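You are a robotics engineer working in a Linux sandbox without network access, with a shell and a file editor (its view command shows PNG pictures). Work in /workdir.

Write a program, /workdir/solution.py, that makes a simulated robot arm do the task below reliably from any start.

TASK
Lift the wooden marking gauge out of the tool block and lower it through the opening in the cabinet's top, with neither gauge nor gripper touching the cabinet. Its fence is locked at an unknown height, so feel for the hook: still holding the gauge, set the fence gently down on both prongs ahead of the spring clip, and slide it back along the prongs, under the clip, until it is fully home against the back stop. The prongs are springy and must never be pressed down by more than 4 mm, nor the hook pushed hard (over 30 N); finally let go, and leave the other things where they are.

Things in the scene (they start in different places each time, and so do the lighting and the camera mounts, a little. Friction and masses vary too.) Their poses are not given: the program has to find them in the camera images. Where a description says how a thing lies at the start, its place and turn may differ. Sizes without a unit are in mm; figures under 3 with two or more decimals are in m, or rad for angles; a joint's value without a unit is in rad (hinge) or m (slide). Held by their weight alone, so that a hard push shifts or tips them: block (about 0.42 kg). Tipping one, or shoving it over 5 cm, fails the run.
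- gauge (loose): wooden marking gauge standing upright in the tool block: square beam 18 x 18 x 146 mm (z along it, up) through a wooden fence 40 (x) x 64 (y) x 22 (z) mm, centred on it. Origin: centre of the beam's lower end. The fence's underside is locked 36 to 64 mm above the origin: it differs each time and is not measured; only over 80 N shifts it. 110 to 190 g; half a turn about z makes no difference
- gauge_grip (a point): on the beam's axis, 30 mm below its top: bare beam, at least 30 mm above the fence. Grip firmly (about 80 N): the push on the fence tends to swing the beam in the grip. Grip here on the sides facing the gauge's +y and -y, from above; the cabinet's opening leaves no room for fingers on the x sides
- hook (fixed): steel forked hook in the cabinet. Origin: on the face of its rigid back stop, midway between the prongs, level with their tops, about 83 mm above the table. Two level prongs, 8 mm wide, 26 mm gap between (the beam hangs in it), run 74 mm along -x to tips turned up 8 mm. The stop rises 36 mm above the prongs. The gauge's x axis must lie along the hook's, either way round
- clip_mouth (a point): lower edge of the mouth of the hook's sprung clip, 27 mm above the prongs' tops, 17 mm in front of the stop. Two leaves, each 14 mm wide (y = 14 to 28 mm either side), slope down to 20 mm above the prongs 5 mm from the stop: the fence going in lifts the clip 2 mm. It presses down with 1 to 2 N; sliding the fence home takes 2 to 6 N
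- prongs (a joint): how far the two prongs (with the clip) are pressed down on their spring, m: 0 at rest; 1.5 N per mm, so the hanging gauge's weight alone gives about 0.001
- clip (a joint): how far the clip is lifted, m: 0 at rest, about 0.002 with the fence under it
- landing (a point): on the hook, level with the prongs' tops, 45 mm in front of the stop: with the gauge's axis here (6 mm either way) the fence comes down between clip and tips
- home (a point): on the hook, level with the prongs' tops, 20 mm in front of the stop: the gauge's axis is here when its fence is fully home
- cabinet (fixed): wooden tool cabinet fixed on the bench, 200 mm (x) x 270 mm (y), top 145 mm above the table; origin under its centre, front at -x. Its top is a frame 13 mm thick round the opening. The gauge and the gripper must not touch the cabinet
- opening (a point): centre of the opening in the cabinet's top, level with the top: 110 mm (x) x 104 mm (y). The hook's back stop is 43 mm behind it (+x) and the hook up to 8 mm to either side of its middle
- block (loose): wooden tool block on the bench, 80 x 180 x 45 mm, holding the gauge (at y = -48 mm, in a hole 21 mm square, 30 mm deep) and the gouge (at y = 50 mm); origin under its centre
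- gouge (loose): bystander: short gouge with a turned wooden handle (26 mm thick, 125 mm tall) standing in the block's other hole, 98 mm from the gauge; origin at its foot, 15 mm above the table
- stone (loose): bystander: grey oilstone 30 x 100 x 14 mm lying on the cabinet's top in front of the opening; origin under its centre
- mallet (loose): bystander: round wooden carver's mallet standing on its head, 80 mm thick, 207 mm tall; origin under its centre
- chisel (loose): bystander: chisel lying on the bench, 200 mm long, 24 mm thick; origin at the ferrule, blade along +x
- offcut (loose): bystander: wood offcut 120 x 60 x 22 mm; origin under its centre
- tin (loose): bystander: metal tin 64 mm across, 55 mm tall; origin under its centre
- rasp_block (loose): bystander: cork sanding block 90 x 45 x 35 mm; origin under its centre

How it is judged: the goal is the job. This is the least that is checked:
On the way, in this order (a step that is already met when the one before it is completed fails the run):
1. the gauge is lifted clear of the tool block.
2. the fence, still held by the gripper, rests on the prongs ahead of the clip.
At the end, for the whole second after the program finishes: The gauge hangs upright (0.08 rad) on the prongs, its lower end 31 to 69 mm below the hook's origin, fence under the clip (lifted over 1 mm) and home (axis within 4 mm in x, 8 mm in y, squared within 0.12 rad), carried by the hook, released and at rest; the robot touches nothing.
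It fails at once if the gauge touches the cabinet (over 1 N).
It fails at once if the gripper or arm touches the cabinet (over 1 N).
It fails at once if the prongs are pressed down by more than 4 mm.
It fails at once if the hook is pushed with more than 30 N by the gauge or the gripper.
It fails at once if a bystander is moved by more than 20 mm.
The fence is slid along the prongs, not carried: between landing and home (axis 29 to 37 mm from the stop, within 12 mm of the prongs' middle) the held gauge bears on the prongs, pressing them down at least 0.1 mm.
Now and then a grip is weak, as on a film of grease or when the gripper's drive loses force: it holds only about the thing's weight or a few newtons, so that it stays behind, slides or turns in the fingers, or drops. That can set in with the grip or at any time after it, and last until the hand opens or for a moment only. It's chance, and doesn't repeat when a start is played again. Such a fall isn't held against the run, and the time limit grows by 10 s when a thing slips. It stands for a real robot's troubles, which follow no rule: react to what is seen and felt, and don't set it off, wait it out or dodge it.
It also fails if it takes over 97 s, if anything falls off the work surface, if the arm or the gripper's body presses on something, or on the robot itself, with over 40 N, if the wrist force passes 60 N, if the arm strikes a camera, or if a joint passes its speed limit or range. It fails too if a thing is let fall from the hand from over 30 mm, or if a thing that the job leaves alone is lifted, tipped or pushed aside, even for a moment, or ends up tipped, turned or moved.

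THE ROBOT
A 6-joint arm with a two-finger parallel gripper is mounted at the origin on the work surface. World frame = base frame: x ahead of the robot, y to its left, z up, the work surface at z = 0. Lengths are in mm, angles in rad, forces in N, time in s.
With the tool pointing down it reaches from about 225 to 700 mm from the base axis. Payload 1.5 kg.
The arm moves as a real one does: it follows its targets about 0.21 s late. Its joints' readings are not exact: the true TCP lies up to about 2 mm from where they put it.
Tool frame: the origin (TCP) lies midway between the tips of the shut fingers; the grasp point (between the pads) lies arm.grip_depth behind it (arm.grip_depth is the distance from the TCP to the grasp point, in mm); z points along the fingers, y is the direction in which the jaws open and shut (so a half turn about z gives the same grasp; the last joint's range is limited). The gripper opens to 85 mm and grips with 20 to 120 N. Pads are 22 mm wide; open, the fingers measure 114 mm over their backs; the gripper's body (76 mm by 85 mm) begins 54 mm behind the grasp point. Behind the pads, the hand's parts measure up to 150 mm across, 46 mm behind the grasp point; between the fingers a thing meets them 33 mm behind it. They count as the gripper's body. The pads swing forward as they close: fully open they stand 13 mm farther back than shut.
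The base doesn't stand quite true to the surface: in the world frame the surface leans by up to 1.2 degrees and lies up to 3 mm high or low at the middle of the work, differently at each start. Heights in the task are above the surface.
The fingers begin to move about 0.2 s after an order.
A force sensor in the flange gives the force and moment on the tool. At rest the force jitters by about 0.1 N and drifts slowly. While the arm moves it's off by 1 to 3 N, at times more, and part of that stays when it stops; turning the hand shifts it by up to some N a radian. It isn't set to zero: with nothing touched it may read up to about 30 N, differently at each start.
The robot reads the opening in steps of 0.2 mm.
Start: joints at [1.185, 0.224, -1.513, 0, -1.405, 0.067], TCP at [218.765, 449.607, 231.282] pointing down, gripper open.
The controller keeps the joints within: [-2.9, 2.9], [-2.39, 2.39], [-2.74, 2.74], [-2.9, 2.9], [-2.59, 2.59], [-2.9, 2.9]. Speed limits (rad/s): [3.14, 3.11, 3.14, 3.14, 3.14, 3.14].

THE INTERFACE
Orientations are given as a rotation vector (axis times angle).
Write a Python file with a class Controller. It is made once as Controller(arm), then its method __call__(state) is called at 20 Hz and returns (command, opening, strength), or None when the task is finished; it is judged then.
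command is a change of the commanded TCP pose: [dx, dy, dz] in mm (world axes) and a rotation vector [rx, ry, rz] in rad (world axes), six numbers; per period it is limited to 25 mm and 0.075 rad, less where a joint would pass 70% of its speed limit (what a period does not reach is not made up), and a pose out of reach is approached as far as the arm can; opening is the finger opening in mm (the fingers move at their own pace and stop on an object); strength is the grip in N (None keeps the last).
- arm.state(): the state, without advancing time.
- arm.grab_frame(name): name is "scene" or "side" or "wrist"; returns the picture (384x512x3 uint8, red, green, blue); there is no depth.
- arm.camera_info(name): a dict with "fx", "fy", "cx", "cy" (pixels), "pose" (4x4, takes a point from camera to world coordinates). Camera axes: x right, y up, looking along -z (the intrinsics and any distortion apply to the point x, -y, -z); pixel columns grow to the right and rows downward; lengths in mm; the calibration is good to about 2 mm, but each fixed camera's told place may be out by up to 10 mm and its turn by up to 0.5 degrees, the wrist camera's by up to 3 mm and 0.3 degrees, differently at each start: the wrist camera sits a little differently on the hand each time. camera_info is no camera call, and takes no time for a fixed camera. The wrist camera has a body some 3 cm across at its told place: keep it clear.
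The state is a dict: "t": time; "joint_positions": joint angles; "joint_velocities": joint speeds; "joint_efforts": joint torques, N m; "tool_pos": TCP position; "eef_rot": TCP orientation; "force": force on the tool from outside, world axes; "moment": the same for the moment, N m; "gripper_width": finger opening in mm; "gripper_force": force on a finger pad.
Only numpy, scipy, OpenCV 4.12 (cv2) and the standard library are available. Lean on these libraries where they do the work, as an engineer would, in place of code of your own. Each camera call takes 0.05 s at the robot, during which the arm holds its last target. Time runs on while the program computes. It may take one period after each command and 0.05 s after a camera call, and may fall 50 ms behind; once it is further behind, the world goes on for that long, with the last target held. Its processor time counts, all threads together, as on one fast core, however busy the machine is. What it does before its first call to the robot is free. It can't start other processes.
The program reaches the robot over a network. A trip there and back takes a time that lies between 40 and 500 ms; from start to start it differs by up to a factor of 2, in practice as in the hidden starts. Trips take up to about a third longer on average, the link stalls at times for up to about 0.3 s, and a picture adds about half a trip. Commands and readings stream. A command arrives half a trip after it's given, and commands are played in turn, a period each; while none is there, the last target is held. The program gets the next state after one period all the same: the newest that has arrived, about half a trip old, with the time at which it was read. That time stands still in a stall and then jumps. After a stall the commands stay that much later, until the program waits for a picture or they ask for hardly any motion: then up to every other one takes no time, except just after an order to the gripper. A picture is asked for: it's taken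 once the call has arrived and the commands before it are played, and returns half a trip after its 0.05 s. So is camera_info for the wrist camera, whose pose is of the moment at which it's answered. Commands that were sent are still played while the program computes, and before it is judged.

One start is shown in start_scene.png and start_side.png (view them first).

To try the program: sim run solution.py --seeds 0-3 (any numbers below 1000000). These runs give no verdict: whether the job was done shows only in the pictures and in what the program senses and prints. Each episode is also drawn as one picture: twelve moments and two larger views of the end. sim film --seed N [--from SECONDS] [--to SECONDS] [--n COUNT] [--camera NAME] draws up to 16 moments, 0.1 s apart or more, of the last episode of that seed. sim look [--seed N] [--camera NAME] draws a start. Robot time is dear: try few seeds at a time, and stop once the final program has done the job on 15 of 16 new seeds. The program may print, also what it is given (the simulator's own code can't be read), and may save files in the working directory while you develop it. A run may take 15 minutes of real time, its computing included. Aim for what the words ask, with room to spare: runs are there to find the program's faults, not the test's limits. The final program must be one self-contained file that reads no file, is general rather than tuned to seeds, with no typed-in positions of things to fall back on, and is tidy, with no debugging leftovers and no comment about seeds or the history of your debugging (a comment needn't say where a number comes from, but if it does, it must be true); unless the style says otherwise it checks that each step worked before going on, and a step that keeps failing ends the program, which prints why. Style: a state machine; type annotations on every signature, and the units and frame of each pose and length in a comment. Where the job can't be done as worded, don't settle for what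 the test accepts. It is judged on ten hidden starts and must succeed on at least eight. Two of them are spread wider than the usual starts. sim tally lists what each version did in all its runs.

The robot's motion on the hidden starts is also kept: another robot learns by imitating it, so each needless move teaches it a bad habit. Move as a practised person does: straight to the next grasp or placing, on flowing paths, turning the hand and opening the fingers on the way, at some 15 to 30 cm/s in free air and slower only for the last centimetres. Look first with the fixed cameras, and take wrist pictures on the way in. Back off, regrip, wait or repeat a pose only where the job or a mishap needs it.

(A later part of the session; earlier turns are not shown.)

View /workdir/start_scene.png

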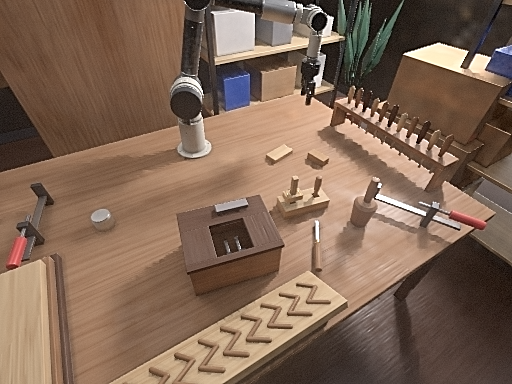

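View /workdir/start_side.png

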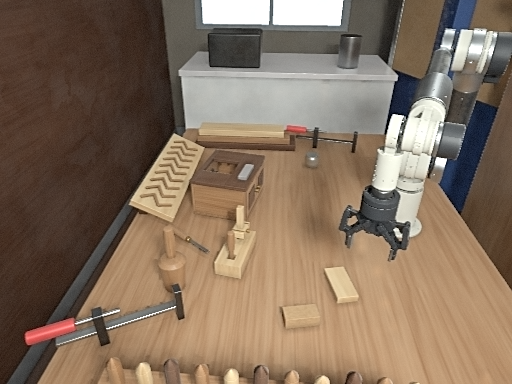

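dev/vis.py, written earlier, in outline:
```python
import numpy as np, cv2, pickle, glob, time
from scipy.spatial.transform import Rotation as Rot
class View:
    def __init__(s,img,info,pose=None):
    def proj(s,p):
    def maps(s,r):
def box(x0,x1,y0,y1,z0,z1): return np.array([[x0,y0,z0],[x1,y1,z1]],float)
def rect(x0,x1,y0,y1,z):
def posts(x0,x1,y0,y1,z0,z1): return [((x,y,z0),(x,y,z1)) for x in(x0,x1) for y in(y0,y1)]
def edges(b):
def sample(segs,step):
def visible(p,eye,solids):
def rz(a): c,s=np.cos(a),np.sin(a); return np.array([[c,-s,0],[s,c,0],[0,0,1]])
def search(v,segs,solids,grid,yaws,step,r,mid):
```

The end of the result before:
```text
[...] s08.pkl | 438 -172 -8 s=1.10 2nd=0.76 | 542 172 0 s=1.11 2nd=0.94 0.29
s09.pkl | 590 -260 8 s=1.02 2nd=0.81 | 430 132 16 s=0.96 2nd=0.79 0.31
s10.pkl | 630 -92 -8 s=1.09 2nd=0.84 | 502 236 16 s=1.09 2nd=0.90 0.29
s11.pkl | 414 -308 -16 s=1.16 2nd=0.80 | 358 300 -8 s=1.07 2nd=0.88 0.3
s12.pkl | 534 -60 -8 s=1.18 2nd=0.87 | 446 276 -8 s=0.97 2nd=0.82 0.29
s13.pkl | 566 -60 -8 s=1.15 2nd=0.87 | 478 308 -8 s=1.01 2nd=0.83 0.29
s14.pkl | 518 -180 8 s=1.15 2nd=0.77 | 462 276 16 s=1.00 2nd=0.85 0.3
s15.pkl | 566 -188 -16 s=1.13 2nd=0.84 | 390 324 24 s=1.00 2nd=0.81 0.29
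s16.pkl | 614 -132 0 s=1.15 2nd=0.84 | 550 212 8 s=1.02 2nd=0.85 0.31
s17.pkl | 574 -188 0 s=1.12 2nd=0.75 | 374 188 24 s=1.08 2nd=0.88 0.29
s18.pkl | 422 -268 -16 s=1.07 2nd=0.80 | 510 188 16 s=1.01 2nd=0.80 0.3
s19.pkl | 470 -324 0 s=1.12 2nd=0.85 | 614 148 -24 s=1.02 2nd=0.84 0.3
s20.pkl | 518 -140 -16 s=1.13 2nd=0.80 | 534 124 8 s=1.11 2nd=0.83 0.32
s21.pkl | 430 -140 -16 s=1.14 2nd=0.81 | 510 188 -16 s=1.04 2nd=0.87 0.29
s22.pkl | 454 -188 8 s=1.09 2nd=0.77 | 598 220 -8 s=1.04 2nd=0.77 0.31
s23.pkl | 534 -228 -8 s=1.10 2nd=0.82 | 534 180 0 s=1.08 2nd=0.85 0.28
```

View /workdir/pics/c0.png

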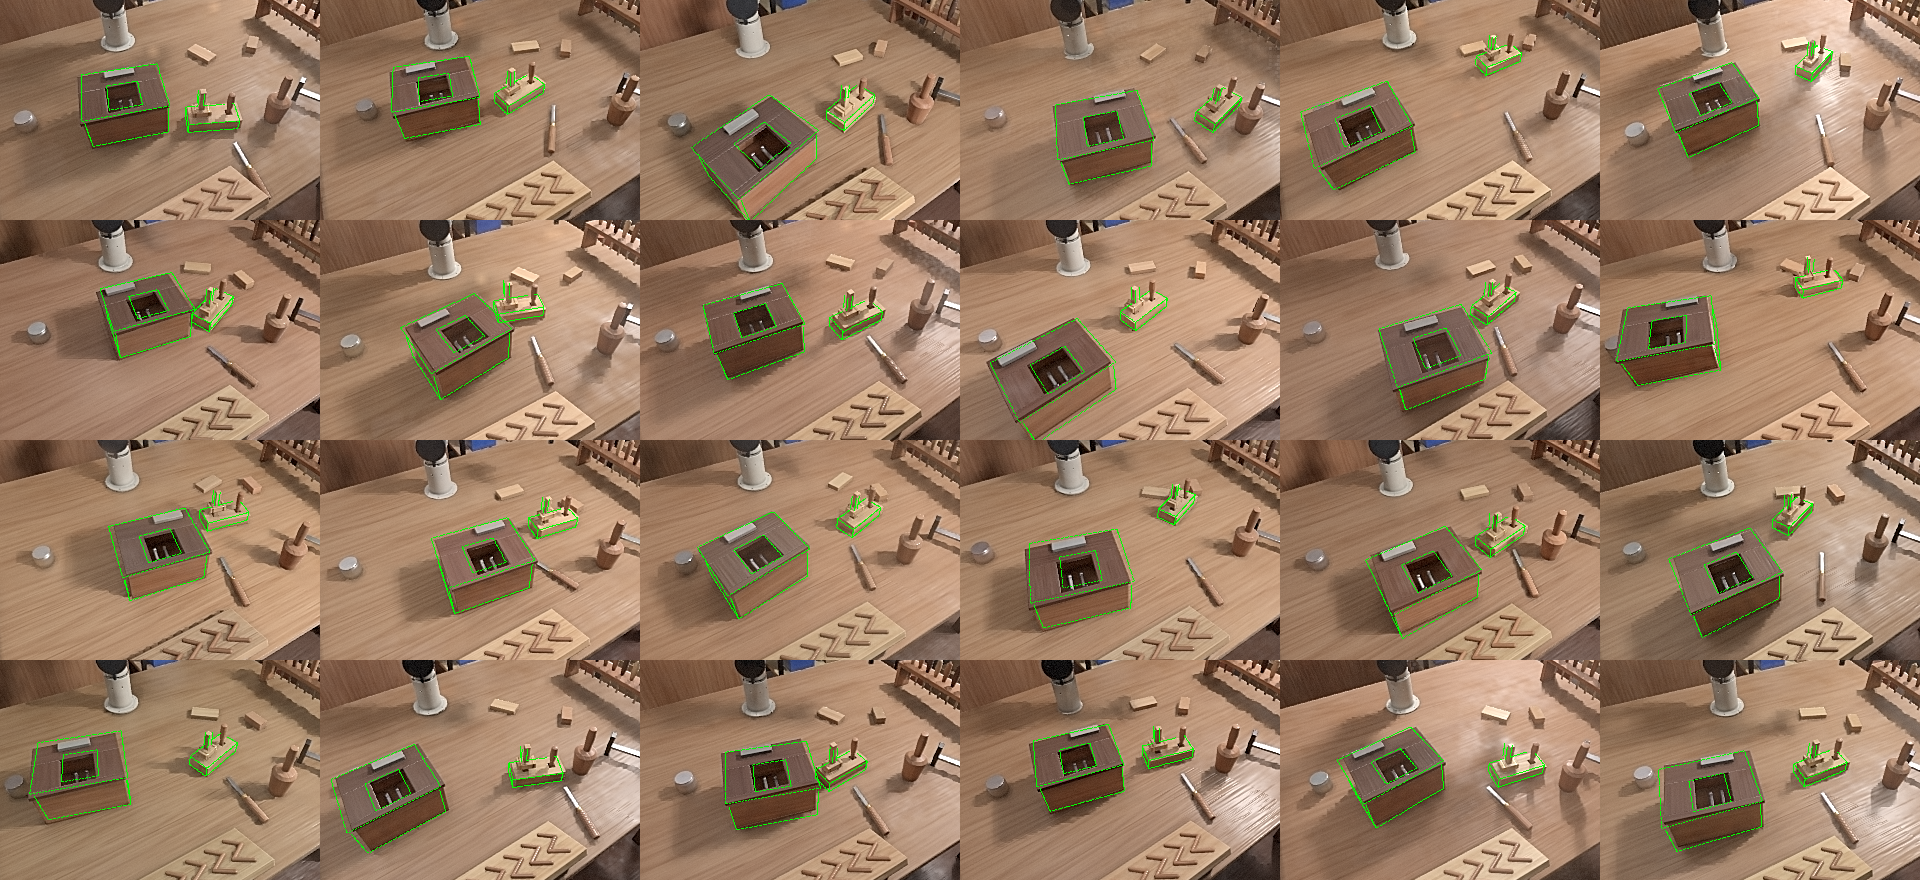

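```bash
cd /workdir; mkdir -p d1; (cat dev/vis.py; cat <<'E'
from scipy.ndimage import maximum_filter
top=box(-105,105,-135,135,132,145); body=box(-100,100,-130,130,0,132)
CAB=(rect(-105,105,-135,135,145)+rect(-30,80,-52,52,145)*2+rect(-100,100,-130,130,0)+posts(-100,100,-130,130,0,132),[top,body])
blk=box(-40,40,-90,90,0,45); beam=box(-9,9,-57,-39,45,161); gou=box(-10,10,40,60,70,140)
BLK=(edges(blk)+posts(-9,9,-57,-39,100,161)*2+posts(-9,9,41,59,70,135),[blk,beam,gou])
xs=np.arange(150,751,8.); ys=np.arange(-500,501,8.); X,Y=np.meshgrid(xs,ys,indexing='ij')
grid=np.c_[X.ravel(),Y.ravel(),0*X.ravel()]; yaws=np.radians(np.arange(-72,73,8.))
class Controller:
    def __init__(s,arm): s.arm=arm; s.g=s.run(); s.log=[]; s.pics=[]; s.op=85
    def __call__(s,st):
        s.st=st
        c=next(s.g,None)
        if c is None:
            pickle.dump(dict(log=s.log,pics=s.pics,co=s.co),open(f'/workdir/d1/{int(s.co[0][0][0])}_{int(s.co[0][0][1])}.pkl','wb')); return None
        s.log.append((st,s.p.copy(),s.yaw)); return c,s.op,80
    def pic(s,n):
        t0=s.arm.state()['t']; im=s.arm.grab_frame(n); st=s.arm.state(); i=s.arm.camera_info(n)
        s.pics.append((n,im,i,st,s.arm.state(),t0)); return View(im,i)
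    def move(s,p,yaw,T,lin=False):
        p0,y0=s.p.copy(),s.yaw; n=int(T*20)
        for k in range(1,n+1):
            u=k/n; u=u if lin else u**3*(10-15*u+6*u*u); q=p0+(p-p0)*u; y=y0+(yaw-y0)*u
            c=np.r_[q-s.p,0,0,y-s.yaw]; s.p,s.yaw=q,y; yield c
    def run(s):
        s.p=s.st['tool_pos'].copy(); R=Rot.from_rotvec(s.st['eef_rot']).as_matrix(); s.yaw=np.arctan2(R[1,0],R[0,0])
        vs=[s.pic('scene'),s.pic('side')]; s.pic('wrist'); s.co=[]
        for M,step in((CAB,45),(BLK,25)):
            S=[search(v,*M,grid,yaws,step,2,np.array([450,0,0.])).reshape(len(yaws),*X.shape) for v in vs]
            J=sum(maximum_filter(s,(1,3,3))+.1*s for s in S); i=np.unravel_index(J.argmax(),J.shape)
            s.co.append((np.array([X[i[1:]],Y[i[1:]],0]),yaws[i[0]]))
        print(s.co)
        (c,ca),(b,ba)=s.co; g=b+rz(ba)@[0,-48,0]; s.op=50
        yield from s.move(g+[0,0,225],ba,2.); s.pic('wrist')
        yield from s.move(g+[0,0,185],ba,.8); yield from s.move(s.p,ba,.4); s.pic('wrist')
        yield from s.move(g+[0,0,285],ba,.8); s.op=18
        o=c+rz(ca)@[23,0,0]
        yield from s.move(o+[0,0,285],ca,2.); yield from s.move(s.p,ca,.4); s.pic('wrist')
        yield from s.move(o+[0,0,210],ca,1.); yield from s.move(s.p,ca,.6)
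        yield from s.move(o+[0,0,200],ca,2.5,True); yield from s.move(s.p,ca,.6)
        yield from s.move(s.p+rz(ca)@[25,0,0],ca,2.,True); yield from s.move(s.p,ca,.6); s.pic('wrist')
E
) > dev/probe1.py; sim run dev/probe1.py --seeds 0-3; ls d1
```

```text
seed 0: ran (19.15 s, 0.31 s of it while the program computed)
  peaks (forces smoothed over 0.04 s; joint_speed as a share of its limit): {'wrist_N': 1.11, 'joint_speed': 0.31}
  printed:
    [(array([ 438., -132.,    0.]), np.float64(-0.2792526803190927)), (array([606., 132.,   0.]), np.float64(-0.4188790204786391))]
seed 1: ran (18.19 s, 0.3 s of it while the program computed)
  peaks (forces smoothed over 0.04 s; joint_speed as a share of its limit): {'wrist_N': 1.1, 'joint_speed': 0.3}
  printed:
    [(array([ 614., -220.,    0.]), np.float64(0.2792526803190927)), (array([574., 140.,   0.]), np.float64(0.2792526803190927))]
seed 2: ran (17.91 s, 0.29 s of it while the program computed)
  peaks (forces smoothed over 0.04 s; joint_speed as a share of its limit): {'wrist_N': 1.21, 'joint_speed': 0.29}
  printed:
    [(array([ 414., -156.,    0.]), np.float64(-0.2792526803190927)), (array([502., 140.,   0.]), np.float64(0.13962634015954636))]
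seed 3: ran (19.8 s, 0.27 s of it while the program computed)
  peaks (forces smoothed over 0.04 s; joint_speed as a share of its limit): {'wrist_N': 1.22, 'joint_speed': 0.35}
  printed:
    [(array([ 502., -308.,    0.]), np.float64(0.0)), (array([374., 308.,   0.]), np.float64(0.0))]
seed 0 drawn, picture: /workdir/pics/film_28_0.png
seed 1 drawn, picture: /workdir/pics/film_28_1.png
seed 2 drawn, picture: /workdir/pics/film_28_2.png
seed 3 drawn, picture: /workdir/pics/film_28_3.png
4 run
414_-156.pkl
438_-132.pkl
502_-308.pkl
614_-220.pkl
```

```bash
cd /workdir; cat > dev/plot.py <<'E'
import numpy as np,cv2
COL=[(0,0,220),(0,160,0),(220,0,0),(0,0,0),(200,0,200)]
def plot(panels,fn,W=1500,H=200):
    out=[]
    for name,t,Y in panels:
        Y=np.array(Y,float).reshape(len(t),-1); t=np.array(t); im=np.full((H,W,3),255,np.uint8); lo,hi=Y.min(),Y.max()+1e-6
        fx=lambda t_:(50+(t_-t[0])/(t[-1]-t[0])*(W-60)); fy=lambda y:H-15-(y-lo)/(hi-lo)*(H-30)
        for k in range(int(t[0])+1,int(t[-1])+1): cv2.line(im,(int(fx(k)),0),(int(fx(k)),H),(225,225,225)); cv2.putText(im,str(k),(int(fx(k)),H-2),0,.35,(0,0,0))
        for y in np.linspace(lo,hi,5): cv2.line(im,(50,int(fy(y))),(W,int(fy(y))),(225,225,225)); cv2.putText(im,f'{y:.2f}',(0,int(fy(y))+3),0,.35,(0,0,0))
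        for j in range(Y.shape[1]): cv2.polylines(im,[np.c_[fx(t),fy(Y[:,j])].astype(np.int32)],False,COL[j%5],1,cv2.LINE_AA)
        cv2.putText(im,name,(60,12),0,.45,(0,0,0)); out.append(im)
    cv2.imwrite(fn,np.vstack(out))
E
cat > dev/t2.py <<'E'
from vis import *; from plot import plot
np.set_printoptions(precision=2,suppress=True)
rows=[];pan=[]
for f in sorted(glob.glob('../d1/*')):
    d=pickle.load(open(f,'rb')); rows.append(np.hstack([p[1][...,::-1] for p in d['pics'][3:]]))
    print(f)
    for n,im,i,st,st2,t0 in d['pics'][2:]:
        for s in (st,st2):
            T=np.eye(4); T[:3,:3]=Rot.from_rotvec(s['eef_rot']).as_matrix(); T[:3,3]=s['tool_pos']; E=np.linalg.inv(T)@i['pose']
            print(round(t0,2),round(s['t'],2),s['tool_pos'],E[:3,3],np.degrees(Rot.from_matrix(E[:3,:3]).as_euler('zyx')),end=' | ')
        print()
    L=d['log']; t=[l[0]['t'] for l in L]; F=np.array([l[0]['force'] for l in L]); P=np.array([l[0]['tool_pos'] for l in L]); C=np.array([l[1] for l in L])
    print('end err',P[-1]-C[-1])
    pan+=[('F',t,F-F[0]),('pos-cmd',t,np.clip(P-C,-5,5))]
cv2.imwrite('../pics/w.png',np.vstack(rows)); plot(pan,'../pics/p.png')
E
cd dev; python3 t2.py
```

View /workdir/pics/w.png

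View /workdir/pics/p.png

```text
../d1/414_-156.pkl
0.44 0.68 [218.63 449.37 230.72] [  70.21   23.15 -140.93] [ -90.03   16.35 -179.94] | 0.44 0.84 [218.63 449.36 230.71] [  70.22   23.15 -140.93] [ -90.03   16.35 -179.94] | 
3.13 3.42 [506.96  94.59 225.68] [  71.2    24.59 -140.79] [ -90.22   16.39 -179.89] | 3.13 3.55 [508.07  93.51 225.59] [  70.21   23.15 -140.94] [ -90.03   16.35 -179.94] | 
4.72 5.04 [508.87  92.74 185.71] [  70.2    23.14 -140.85] [ -90.03   16.36 -179.94] | 4.72 5.17 [508.84  92.73 185.63] [  70.21   23.14 -140.93] [ -90.03   16.35 -179.94] | 
8.39 8.68 [ 435.37 -161.64  284.62] [  70.57   23.25 -141.57] [ -90.04   16.27 -179.94] | 8.39 8.82 [ 435.87 -161.88  285.16] [  70.21   23.15 -140.94] [ -90.03   16.35 -179.94] | 
16.12 16.39 [ 460.24 -169.04  200.57] [  70.22   23.14 -140.92] [ -90.03   16.35 -179.94] | 16.12 16.54 [ 460.25 -169.04  200.56] [  70.22   23.15 -140.93] [ -90.03   16.35 -179.94] | 
end err [0.01 0.22 0.54]
../d1/438_-132.pkl
0.67 1.01 [218.63 449.37 230.71] [  70.21   23.16 -140.94] [ -90.03   16.35 -179.94] | 0.67 1.25 [218.63 449.37 230.72] [  70.21   23.16 -140.93] [ -90.03   16.35 -179.94] | 
3.56 3.97 [584.83  89.69 226.09] [  71.85   23.57 -140.54] [ -90.32   16.41 -179.9 ] | 3.56 4.21 [586.22  88.88 225.77] [  70.21   23.15 -140.93] [ -90.03   16.35 -179.94] | 
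5.41 5.79 [586.65  88.43 185.69] [  70.2    23.17 -140.83] [ -90.03   16.36 -179.94] | 5.41 6.01 [586.62  88.41 185.6 ] [  70.21   23.15 -140.93] [ -90.03   16.35 -179.94] | 
9.22 9.63 [ 460.28 -137.96  285.55] [  70.2    23.25 -140.94] [ -90.04   16.35 -179.94] | 9.22 9.83 [ 460.26 -138.04  285.56] [  70.21   23.16 -140.93] [ -90.03   16.35 -179.94] | 
17.14 17.5 [ 484.27 -144.92  200.57] [  70.23   23.16 -140.92] [ -90.03   16.35 -179.94] | 17.14 17.73 [ 484.27 -144.93  200.55] [  70.22   23.15 -140.94] [ -90.03   16.35 -179.94] | 
end err [-0.09  0.36  0.48]
../d1/502_-308.pkl
0.75 1.18 [218.64 449.36 230.71] [  70.21   23.15 -140.93] [ -90.03   16.35 -179.94] | 0.75 1.45 [218.65 449.36 230.71] [  70.21   23.15 -140.93] [ -90.03   16.35 -179.94] | 
3.69 4.17 [373.37 260.99 227.01] [  70.79   23.92 -139.77] [ -90.27   16.45 -179.95] | 3.69 4.45 [373.82 260.31 225.9 ] [  70.2    23.15 -140.97] [ -90.03   16.35 -179.94] | 
5.66 6.13 [374.15 260.3  185.66] [  70.2    23.16 -140.85] [ -90.03   16.36 -179.95] | 5.66 6.41 [374.11 260.28 185.58] [  70.22   23.15 -140.94] [ -90.03   16.35 -179.94] | 
9.6 10.09 [ 521.32 -293.3   285.8 ] [  70.29   23.43 -140.73] [ -90.04   16.36 -179.93] | 9.6 10.35 [ 521.37 -293.55  285.6 ] [  70.21   23.15 -140.94] [ -90.03   16.35 -179.94] | 
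17.64 18.07 [ 546.39 -293.6   200.57] [  70.23   23.15 -140.92] [ -90.03   16.35 -179.94] | 17.64 18.37 [ 546.4  -293.59  200.56] [  70.22   23.15 -140.93] [ -90.03   16.35 -179.94] | 
end err [-3.94 14.41  0.47]
../d1/614_-220.pkl
0.49 0.78 [218.62 449.37 230.71] [  70.22   23.15 -140.93] [ -90.03   16.35 -179.94] | 0.49 0.93 [218.63 449.37 230.72] [  70.21   23.14 -140.93] [ -90.03   16.35 -179.94] | 
3.24 3.55 [585.2   95.72 225.98] [  71.4    24.65 -140.63] [ -90.2    16.41 -179.89] | 3.24 3.71 [586.62  94.8  225.76] [  70.22   23.15 -140.93] [ -90.03   16.35 -179.94] | 
4.92 5.24 [587.42  94.14 185.7 ] [  70.2    23.15 -140.84] [ -90.03   16.36 -179.94] | 4.92 5.39 [587.39  94.14 185.63] [  70.21   23.16 -140.93] [ -90.03   16.35 -179.94] | 
8.6 8.9 [ 636.25 -213.16  285.77] [  70.2    23.3  -140.79] [ -90.04   16.36 -179.93] | 8.6 9.05 [ 636.26 -213.29  285.65] [  70.21   23.15 -140.93] [ -90.03   16.35 -179.94] | 
16.36 16.65 [ 660.27 -206.49  200.59] [  70.23   23.15 -140.91] [ -90.03   16.35 -179.94] | 16.36 16.82 [ 660.28 -206.48  200.57] [  70.22   23.15 -140.93] [ -90.03   16.35 -179.94] | 
end err [0.   0.28 0.44]
```

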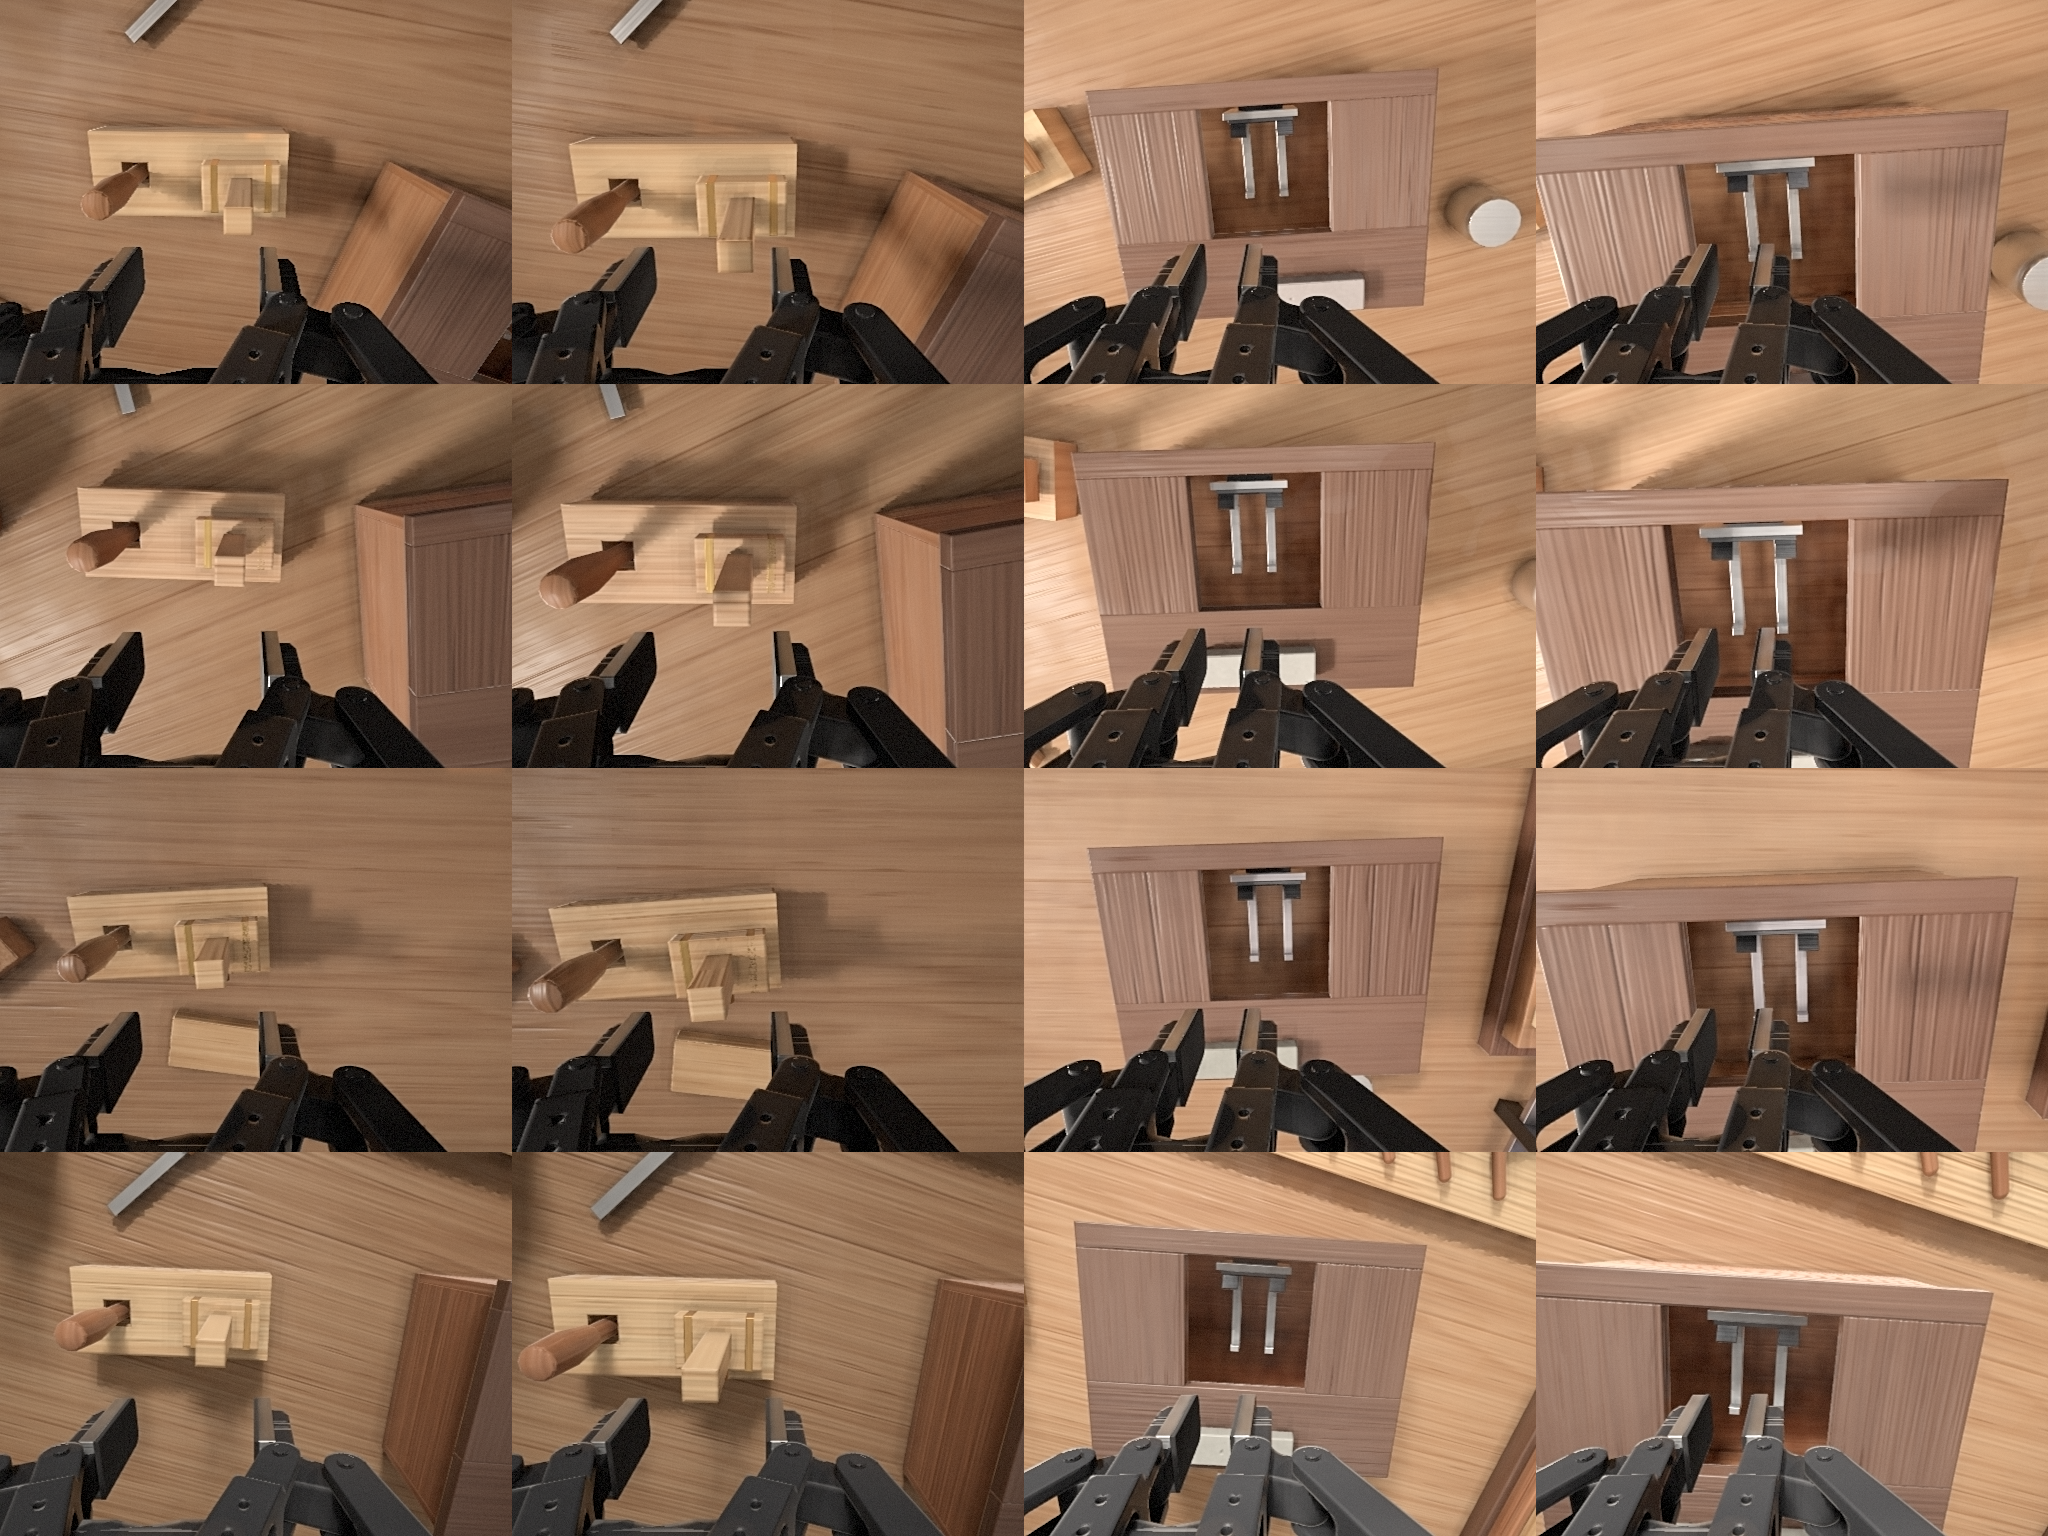

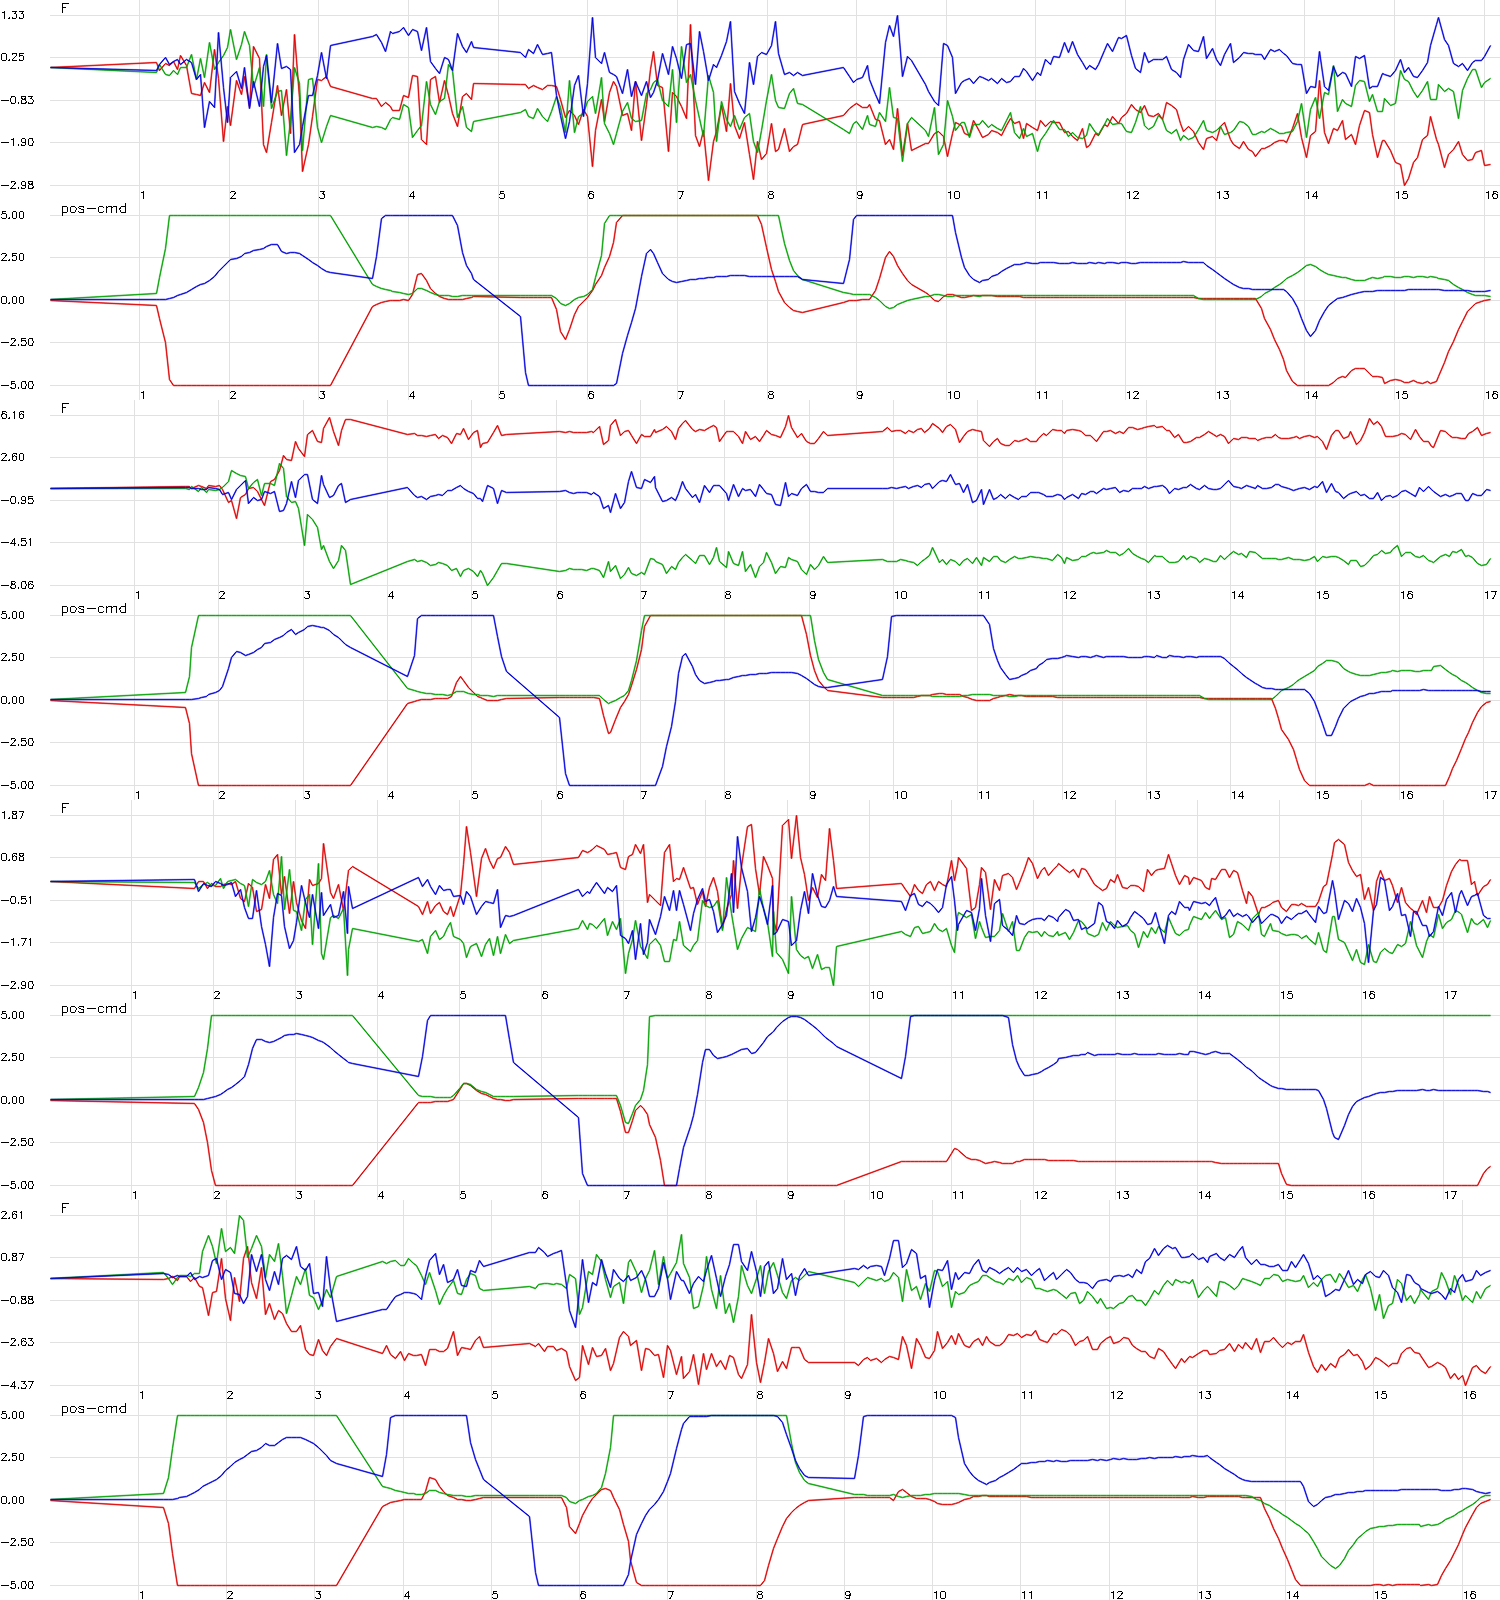

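```bash
cd /workdir/dev; cat > t3.py <<'E'
from vis import *; from plot import plot
from scipy.optimize import least_squares
np.set_printoptions(precision=3,suppress=True,linewidth=200)
D=[pickle.load(open(f,'rb')) for f in sorted(glob.glob('../d1/*'))]
Q=np.array([l[0]['joint_positions'] for d in D for l in d['log']]); P=np.array([l[0]['tool_pos'] for d in D for l in d['log']])
print(Q[::120]);print(P[::120])
r=np.hypot(P[:,0],P[:,1])
for s3 in(1,-1):
  for s5 in (1,-1):
    a2=Q[:,1];a3=a2+s3*Q[:,2];a5=a3+s5*Q[:,4]
    A=np.c_[np.ones(len(Q)),np.sin(a2),np.cos(a2),np.sin(a3),np.cos(a3)]
    x,res,_,_=np.linalg.lstsq(A,np.c_[r,P[:,2]],rcond=None); print(s3,s5,a5.mean(),a5.std(),x.T,np.sqrt(res/len(Q)))
for d in (D[0],D[3]):
  L=d['log'][-66:-20]
  q0=L[0][0]['joint_positions']
  for st,p,y in L: print(round(st['t'],2),(p-L[0][1]),st['tool_pos']-L[0][1],(st['joint_positions']-q0)[[0,1,2,4]]*1000,st['joint_efforts'][[1,2,4]])
E
python3 t3.py
```

```text
[[ 1.185  0.224 -1.514  0.    -1.405  0.067]
 [-0.254  0.106 -1.517  0.    -1.519  0.004]
 [-0.284  0.165 -1.656 -0.001 -1.319 -0.005]
 [ 0.206  0.491 -1.067  0.    -1.587  0.625]
 [-0.222  0.186 -1.625 -0.001 -1.331  0.057]
 [ 0.681  0.106 -1.665  0.    -1.368  0.681]
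 [-0.457  0.513 -1.186  0.    -1.442 -0.457]
 [ 1.055  0.182 -1.565  0.    -1.398  0.046]
 [-0.274  0.784 -0.602  0.    -1.757 -0.553]
 [-0.261  0.812 -0.756 -0.001 -1.574 -0.54 ]]
[[ 218.626  449.372  230.713]
 [ 439.213 -148.435  286.405]
 [ 443.05  -164.31   200.172]
 [ 587.314   88.56   273.743]
 [ 460.194 -138.309  203.18 ]
 [ 374.945  260.948  224.217]
 [ 521.407 -293.63   210.032]
 [ 266.878  403.63   230.498]
 [ 636.097 -213.35   284.715]
 [ 652.945 -208.856  200.602]]
1 1 -2.43445833440637 0.45620139967286644 [[ 645.447  182.433 -230.652  -19.394   66.731]
 [-113.189 -771.647  782.199  353.884  310.816]] [1.3   5.925]
1 -1 0.457825180826527 0.6142500822206248 [[ 645.447  182.433 -230.652  -19.394   66.731]
 [-113.189 -771.647  782.199  353.884  310.816]] [1.3   5.925]
-1 1 0.24928692407228073 0.21159200666921837 [[  9.237 356.314   0.492 417.398   2.75 ]
 [-46.493  -0.022 357.23   -0.165 425.401]] [0.806 0.014]
-1 -1 3.1415704393051778 0.0026772951393214985 [[  9.237 356.314   0.492 417.398   2.75 ]
 [-46.493  -0.022 357.23   -0.165 425.401]] [0.806 0.014]
12.82 [0. 0. 0.] [0.095 0.07  2.214] [0. 0. 0. 0.] [-3.741  5.515  1.66 ]
12.87 [ 0.   0.  -0.2] [0.089 0.028 2.031] [-0.016  0.124 -0.316  0.467] [-3.633  5.446  1.662]
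12.91 [ 0.   0.  -0.2] [0.085 0.042 1.851] [ 0.011  0.251 -0.609  0.855] [-3.659  5.37   1.692]
12.97 [ 0.   0.  -0.2] [0.086 0.035 1.622] [-0.001  0.414 -0.982  1.395] [-3.705  5.462  1.663]
13.02 [ 0.   0.  -0.2] [0.083 0.034 1.421] [-0.004  0.548 -1.318  1.866] [-3.598  5.484  1.59 ]
13.06 [ 0.   0.  -0.2] [0.09  0.033 1.26 ] [-0.001  0.656 -1.586  2.267] [-3.668  5.454  1.723]
13.11 [ 0.   0.  -0.2] [0.088 0.036 1.055] [-0.003  0.81  -1.91   2.723] [-3.762  5.398  1.603]
13.17 [ 0.   0.  -0.2] [0.087 0.039 0.831] [ 0.003  0.962 -2.282  3.246] [-3.738  5.514  1.62 ]
13.21 [ 0.   0.  -0.2] [0.076 0.035 0.696] [-0.003  1.055 -2.507  3.537] [-3.852  5.515  1.623]
13.27 [ 0.   0.  -0.2] [0.067 0.039 0.555] [-0.003  1.167 -2.724  3.818] [-3.772  5.561  1.703]
13.32 [ 0.   0.  -0.2] [0.075 0.036 0.494] [-0.007  1.202 -2.83   3.997] [-3.9    5.458  1.676]
13.37 [ 0.   0.  -0.2] [0.08  0.039 0.463] [-0.001  1.218 -2.886  4.087] [-3.769  5.466  1.699]
13.42 [ 0.   0.  -0.2] [0.086 0.038 0.44 ] [ 0.006  1.241 -2.919  4.155] [-3.778  5.542  1.686]
13.45 [ 0.   0.  -0.2] [0.09  0.035 0.433] [-0.001  1.242 -2.933  4.189] [-3.788  5.555  1.657]
13.52 [ 0.601 -0.172 -0.2  ] [0.092 0.041 0.428] [ 0.012  1.237 -2.951  4.212] [-3.713  5.507  1.729]
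13.55 [ 1.202 -0.345 -0.2  ] [0.089 0.033 0.415] [-0.003  1.254 -2.965  4.234] [-3.738  5.463  1.643]
13.62 [ 1.802 -0.517 -0.2  ] [0.092 0.036 0.414] [-0.001  1.252 -2.968  4.245] [-3.754  5.439  1.646]
13.67 [ 2.403 -0.689 -0.2  ] [0.087 0.037 0.404] [-0.002  1.255 -2.989  4.256] [-3.772  5.546  1.638]
13.72 [ 3.004 -0.861 -0.2  ] [0.09  0.04  0.405] [ 0.006  1.257 -2.984  4.257] [-3.654  5.513  1.717]
13.76 [ 3.605 -1.034 -0.2  ] [0.091 0.035 0.403] [ 0.006  1.271 -2.975  4.254] [-3.087  5.986  1.625]
13.8 [ 4.206 -1.206 -0.2  ] [0.08  0.037 0.311] [-0.001  1.459 -2.984  4.269] [-2.343  7.057  1.607]
13.87 [ 4.806 -1.378 -0.2  ] [ 0.028  0.051 -0.095] [-0.002  2.345 -2.973  4.255] [-2.284 10.057  1.51 ]
13.92 [ 5.407 -1.55  -0.2  ] [-0.042  0.071 -0.623] [-0.001  3.476 -2.982  4.257] [-2.641 13.281  1.445]
13.97 [ 6.008 -1.723 -0.2  ] [-0.123  0.096 -1.281] [ 0.002  4.893 -2.981  4.266] [-2.902 17.103  1.273]
14.02 [ 6.609 -1.895 -0.2  ] [-0.222  0.126 -2.008] [ 0.     6.462 -2.979  4.249] [-3.2   21.105  1.292]
14.07 [ 7.209 -2.067 -0.2  ] [ 0.118  0.029 -2.337] [-0.003  8.149 -1.87   4.246] [-3.614 21.685  1.013]
14.12 [ 7.81 -2.24 -0.2 ] [ 1.106 -0.258 -2.008] [0.011 9.838 0.846 4.259] [-3.675 20.531  0.882]
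14.17 [ 8.411 -2.412 -0.2  ] [ 2.336 -0.627 -1.403] [-0.004 11.474  4.177  4.266] [-3.561 19.667  0.685]
14.22 [ 9.012 -2.584 -0.2  ] [ 3.502 -0.959 -0.861] [ 0.003 13.09   7.333  4.271] [-3.476 19.438  0.489]
14.27 [ 9.613 -2.756 -0.2  ] [ 4.494 -1.251 -0.501] [ 0.004 14.737 10.081  4.259] [-3.407 19.43   0.257]
14.32 [10.213 -2.929 -0.2  ] [ 5.37  -1.51  -0.266] [-0.006 16.384 12.529  4.261] [-3.539 19.679  0.028]
14.37 [10.814 -3.101 -0.2  ] [ 6.169 -1.743 -0.134] [-0.008 18.09  14.796  4.259] [-3.549 19.741 -0.277]
14.42 [11.415 -3.273 -0.2  ] [ 6.941 -1.97  -0.028] [-0.005 19.787 16.987  4.263] [-3.673 19.717 -0.619]
14.45 [12.016 -3.445 -0.2  ] [ 7.443 -2.116  0.031] [-0.002 20.922 18.428  4.249] [-3.75  19.808 -0.791]
14.52 [12.617 -3.618 -0.2  ] [ 8.447 -2.4    0.135] [ 0.012 23.193 21.28   4.259] [-3.827 19.797 -1.172]
14.57 [13.217 -3.79  -0.2  ] [ 9.172 -2.62   0.194] [-0.004 24.892 23.37   4.253] [-3.799 19.747 -1.569]
14.61 [13.818 -3.962 -0.2  ] [ 9.777 -2.793  0.241] [ 0.    26.294 25.091  4.263] [-3.859 19.779 -1.908]
14.67 [14.419 -4.135 -0.2  ] [10.403 -2.979  0.287] [ 0.002 28.281 27.485  3.564] [-3.909 19.691 -1.802]
14.72 [15.02  -4.307 -0.2  ] [10.7   -3.067  0.303] [ 0.003 29.99  29.49   2.225] [-3.973 19.821 -1.572]
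14.76 [15.621 -4.479 -0.2  ] [11.106 -3.183  0.322] [ 0.006 31.388 31.148  1.65 ] [-3.859 19.774 -1.664]
14.82 [16.221 -4.651 -0.2  ] [11.737 -3.363  0.343] [ 0.003 33.372 33.49   1.036] [-3.97  19.82  -1.696]
14.87 [16.822 -4.824 -0.2  ] [12.267 -3.523  0.356] [-0.004 35.068 35.478  0.506] [-3.935 19.739 -1.75 ]
14.89 [17.423 -4.996 -0.2  ] [12.534 -3.6    0.358] [-0.001 35.915 36.463  0.257] [-4.114 19.731 -1.692]
14.96 [18.024 -5.168 -0.2  ] [13.279 -3.815  0.372] [ 0.002 38.177 39.114 -0.327] [-4.168 19.762 -1.58 ]
15.02 [18.624 -5.34  -0.2  ] [13.939 -4.012  0.376] [-0.    40.167 41.43  -0.797] [-4.142 19.81  -1.605]
15.07 [19.225 -5.513 -0.2  ] [14.509 -4.178  0.38 ] [-0.006 41.864 43.409 -1.18 ] [-4.243 19.794 -1.623]
13.07 [0. 0. 0.] [0.176 0.261 2.577] [0. 0. 0. 0.] [-36.24    5.889   1.735]
13.12 [ 0.   0.  -0.2] [0.18  0.268 2.394] [ 0.013 -0.008 -0.442  0.461] [-35.838   5.801   1.728]
13.14 [ 0.   0.  -0.2] [0.179 0.267 2.304] [ 0.013 -0.012 -0.662  0.685] [-35.699   5.771   1.776]
13.22 [ 0.   0.  -0.2] [0.18  0.265 2.018] [ 0.011 -0.003 -1.32   1.373] [-35.063   5.838   1.678]
13.25 [ 0.   0.  -0.2] [0.182 0.26  1.899] [ 0.003 -0.01  -1.611  1.686] [-34.774   5.813   1.73 ]
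13.31 [ 0.   0.  -0.2] [0.182 0.267 1.679] [ 0.012 -0.012 -2.13   2.216] [-34.303   5.828   1.744]
13.37 [ 0.   0.  -0.2] [0.186 0.264 1.468] [ 0.007 -0.015 -2.632  2.752] [-33.734   5.84    1.709]
13.42 [ 0.   0.  -0.2] [0.181 0.265 1.277] [ 0.01  -0.012 -3.077  3.199] [-33.339   5.97    1.656]
13.47 [ 0.   0.  -0.2] [0.181 0.264 1.115] [ 0.004 -0.007 -3.45   3.588] [-32.906   6.014   1.687]
13.51 [ 0.   0.  -0.2] [0.176 0.271 1.016] [ 0.016 -0.007 -3.684  3.81 ] [-32.545   5.948   1.699]
13.55 [ 0.   0.  -0.2] [0.175 0.265 0.95 ] [ 0.006 -0.007 -3.837  3.974] [-32.212   5.947   1.712]
13.62 [ 0.   0.  -0.2] [0.166 0.209 0.899] [ 0.015 -0.003 -3.973  4.133] [-31.649   5.941   1.675]
13.67 [ 0.   0.  -0.2] [0.121 0.015 0.904] [ 0.002 -0.001 -4.025  4.216] [-31.171   5.909   1.677]
13.72 [ 0.   0.  -0.2] [ 0.12  -0.007  0.9  ] [-0.005 -0.015 -4.062  4.269] [-30.708   5.843   1.718]
13.77 [ 0.601  0.172 -0.2  ] [ 0.12  -0.005  0.882] [-0.003  0.    -4.08   4.29 ] [-30.188   5.931   1.676]
13.82 [ 1.202  0.345 -0.2  ] [0.125 0.005 0.885] [ 0.008 -0.018 -4.101  4.314] [-29.881   5.864   1.7  ]
13.87 [ 1.802  0.517 -0.2  ] [0.128 0.008 0.878] [ 0.016 -0.015 -4.112  4.331] [-29.463   5.795   1.694]
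13.92 [ 2.403  0.689 -0.2  ] [ 0.125 -0.002  0.871] [ 0.007 -0.002 -4.112  4.333] [-29.019   5.913   1.627]
13.97 [ 3.004  0.861 -0.2  ] [0.122 0.006 0.867] [ 0.01  -0.005 -4.123  4.328] [-28.592   5.913   1.66 ]
14.02 [ 3.605  1.034 -0.2  ] [0.125 0.002 0.867] [ 0.008 -0.002 -4.118  4.335] [-27.25    6.447   1.609]
14.07 [ 4.206  1.206 -0.2  ] [ 0.122 -0.008  0.871] [-0.004 -0.009 -4.122  4.339] [-23.695   8.604   1.476]
14.12 [ 4.806  1.378 -0.2  ] [0.125 0.004 0.872] [ 0.007 -0.01  -4.12   4.333] [-18.726  11.943   1.24 ]
14.17 [ 5.407  1.55  -0.2  ] [ 0.125 -0.002  0.864] [ 0.008  0.006 -4.114  4.338] [-13.404  16.563   0.933]
14.2 [ 6.008  1.723 -0.2  ] [0.107 0.006 0.596] [ 0.012  0.418 -4.094  4.335] [-12.488  20.161   0.563]
14.26 [ 6.609  1.895 -0.2  ] [ 0.309 -0.048 -0.296] [ 0.011  2.401 -3.066  4.334] [-14.523  22.657  -0.282]
14.32 [ 7.209  2.067 -0.2  ] [ 1.356 -0.346 -0.565] [0.006 5.301 0.878 4.337] [-16.083  21.43   -1.017]
14.36 [ 7.81  2.24 -0.2 ] [ 2.354 -0.625 -0.462] [0.006 7.461 4.531 4.335] [-16.59   20.588  -1.701]
14.41 [ 8.411  2.412 -0.2  ] [ 3.32  -0.897 -0.241] [0.005 9.918 8.934 3.514] [-16.7    20.02   -1.831]
14.46 [ 9.012  2.584 -0.2  ] [ 3.698 -1.001 -0.066] [ 0.013 12.23  13.004  1.033] [-16.539  20.089  -1.61 ]
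14.51 [ 9.613  2.756 -0.2  ] [ 4.103 -1.12   0.035] [-0.    14.436 16.737 -1.012] [-16.481  20.255  -1.646]
14.57 [10.213  2.929 -0.2  ] [ 4.67  -1.129  0.098] [ 0.221 16.954 20.875 -3.022] [-16.567  20.276  -1.696]
14.62 [10.814  3.101 -0.2  ] [ 5.279 -0.734  0.138] [ 1.03  19.062 24.313 -4.669] [-16.542  20.318  -1.618]
14.67 [11.415  3.273 -0.2  ] [ 5.973 -0.156  0.183] [ 2.128 21.135 27.71  -6.202] [-16.655  20.316  -1.596]
14.72 [12.016  3.445 -0.2  ] [6.688 0.459 0.22 ] [ 3.284 23.199 31.08  -7.67 ] [-16.572  20.274  -1.534]
14.77 [12.617  3.618 -0.2  ] [7.386 1.025 0.256] [ 4.366 25.246 34.418 -9.108] [-16.515  20.305  -1.645]
14.82 [13.217  3.79  -0.2  ] [8.074 1.524 0.291] [  5.345  27.288  37.752 -10.492] [-16.547  20.337  -1.687]
14.87 [13.818  3.962 -0.2  ] [8.742 1.959 0.315] [  6.225  29.325  41.051 -11.832] [-16.583  20.326  -1.653]
14.91 [14.419  4.135 -0.2  ] [9.273 2.254 0.329] [  6.854  31.026  43.796 -12.951] [-16.699  20.273  -1.634]
14.97 [15.02   4.307 -0.2  ] [10.01   2.614  0.347] [  7.653  33.411  47.641 -14.476] [-16.693  20.367  -1.646]
15.02 [15.621  4.479 -0.2  ] [10.632  2.879  0.363] [  8.266  35.458  50.948 -15.77 ] [-16.677  20.4    -1.56 ]
15.07 [16.221  4.651 -0.2  ] [11.241  3.112  0.37 ] [  8.833  37.507  54.237 -17.05 ] [-16.692  20.394  -1.613]
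15.11 [16.822  4.824 -0.2  ] [11.743  3.289  0.374] [  9.283  39.231  57.    -18.129] [-16.799  20.382  -1.641]
15.17 [17.423  4.996 -0.2  ] [12.443  3.514  0.38 ] [  9.871  41.636  60.862 -19.616] [-16.844  20.345  -1.574]
15.21 [18.024  5.168 -0.2  ] [12.945  3.672  0.388] [ 10.281  43.355  63.634 -20.675] [-16.836  20.354  -1.768]
15.27 [18.624  5.34  -0.2  ] [13.645  3.885  0.385] [ 10.851  45.79   67.529 -22.161] [-16.888  20.286  -1.664]
15.32 [19.225  5.513 -0.2  ] [14.25   4.069  0.398] [ 11.346  47.87   70.892 -23.438] [-16.883  20.363  -1.693]
```

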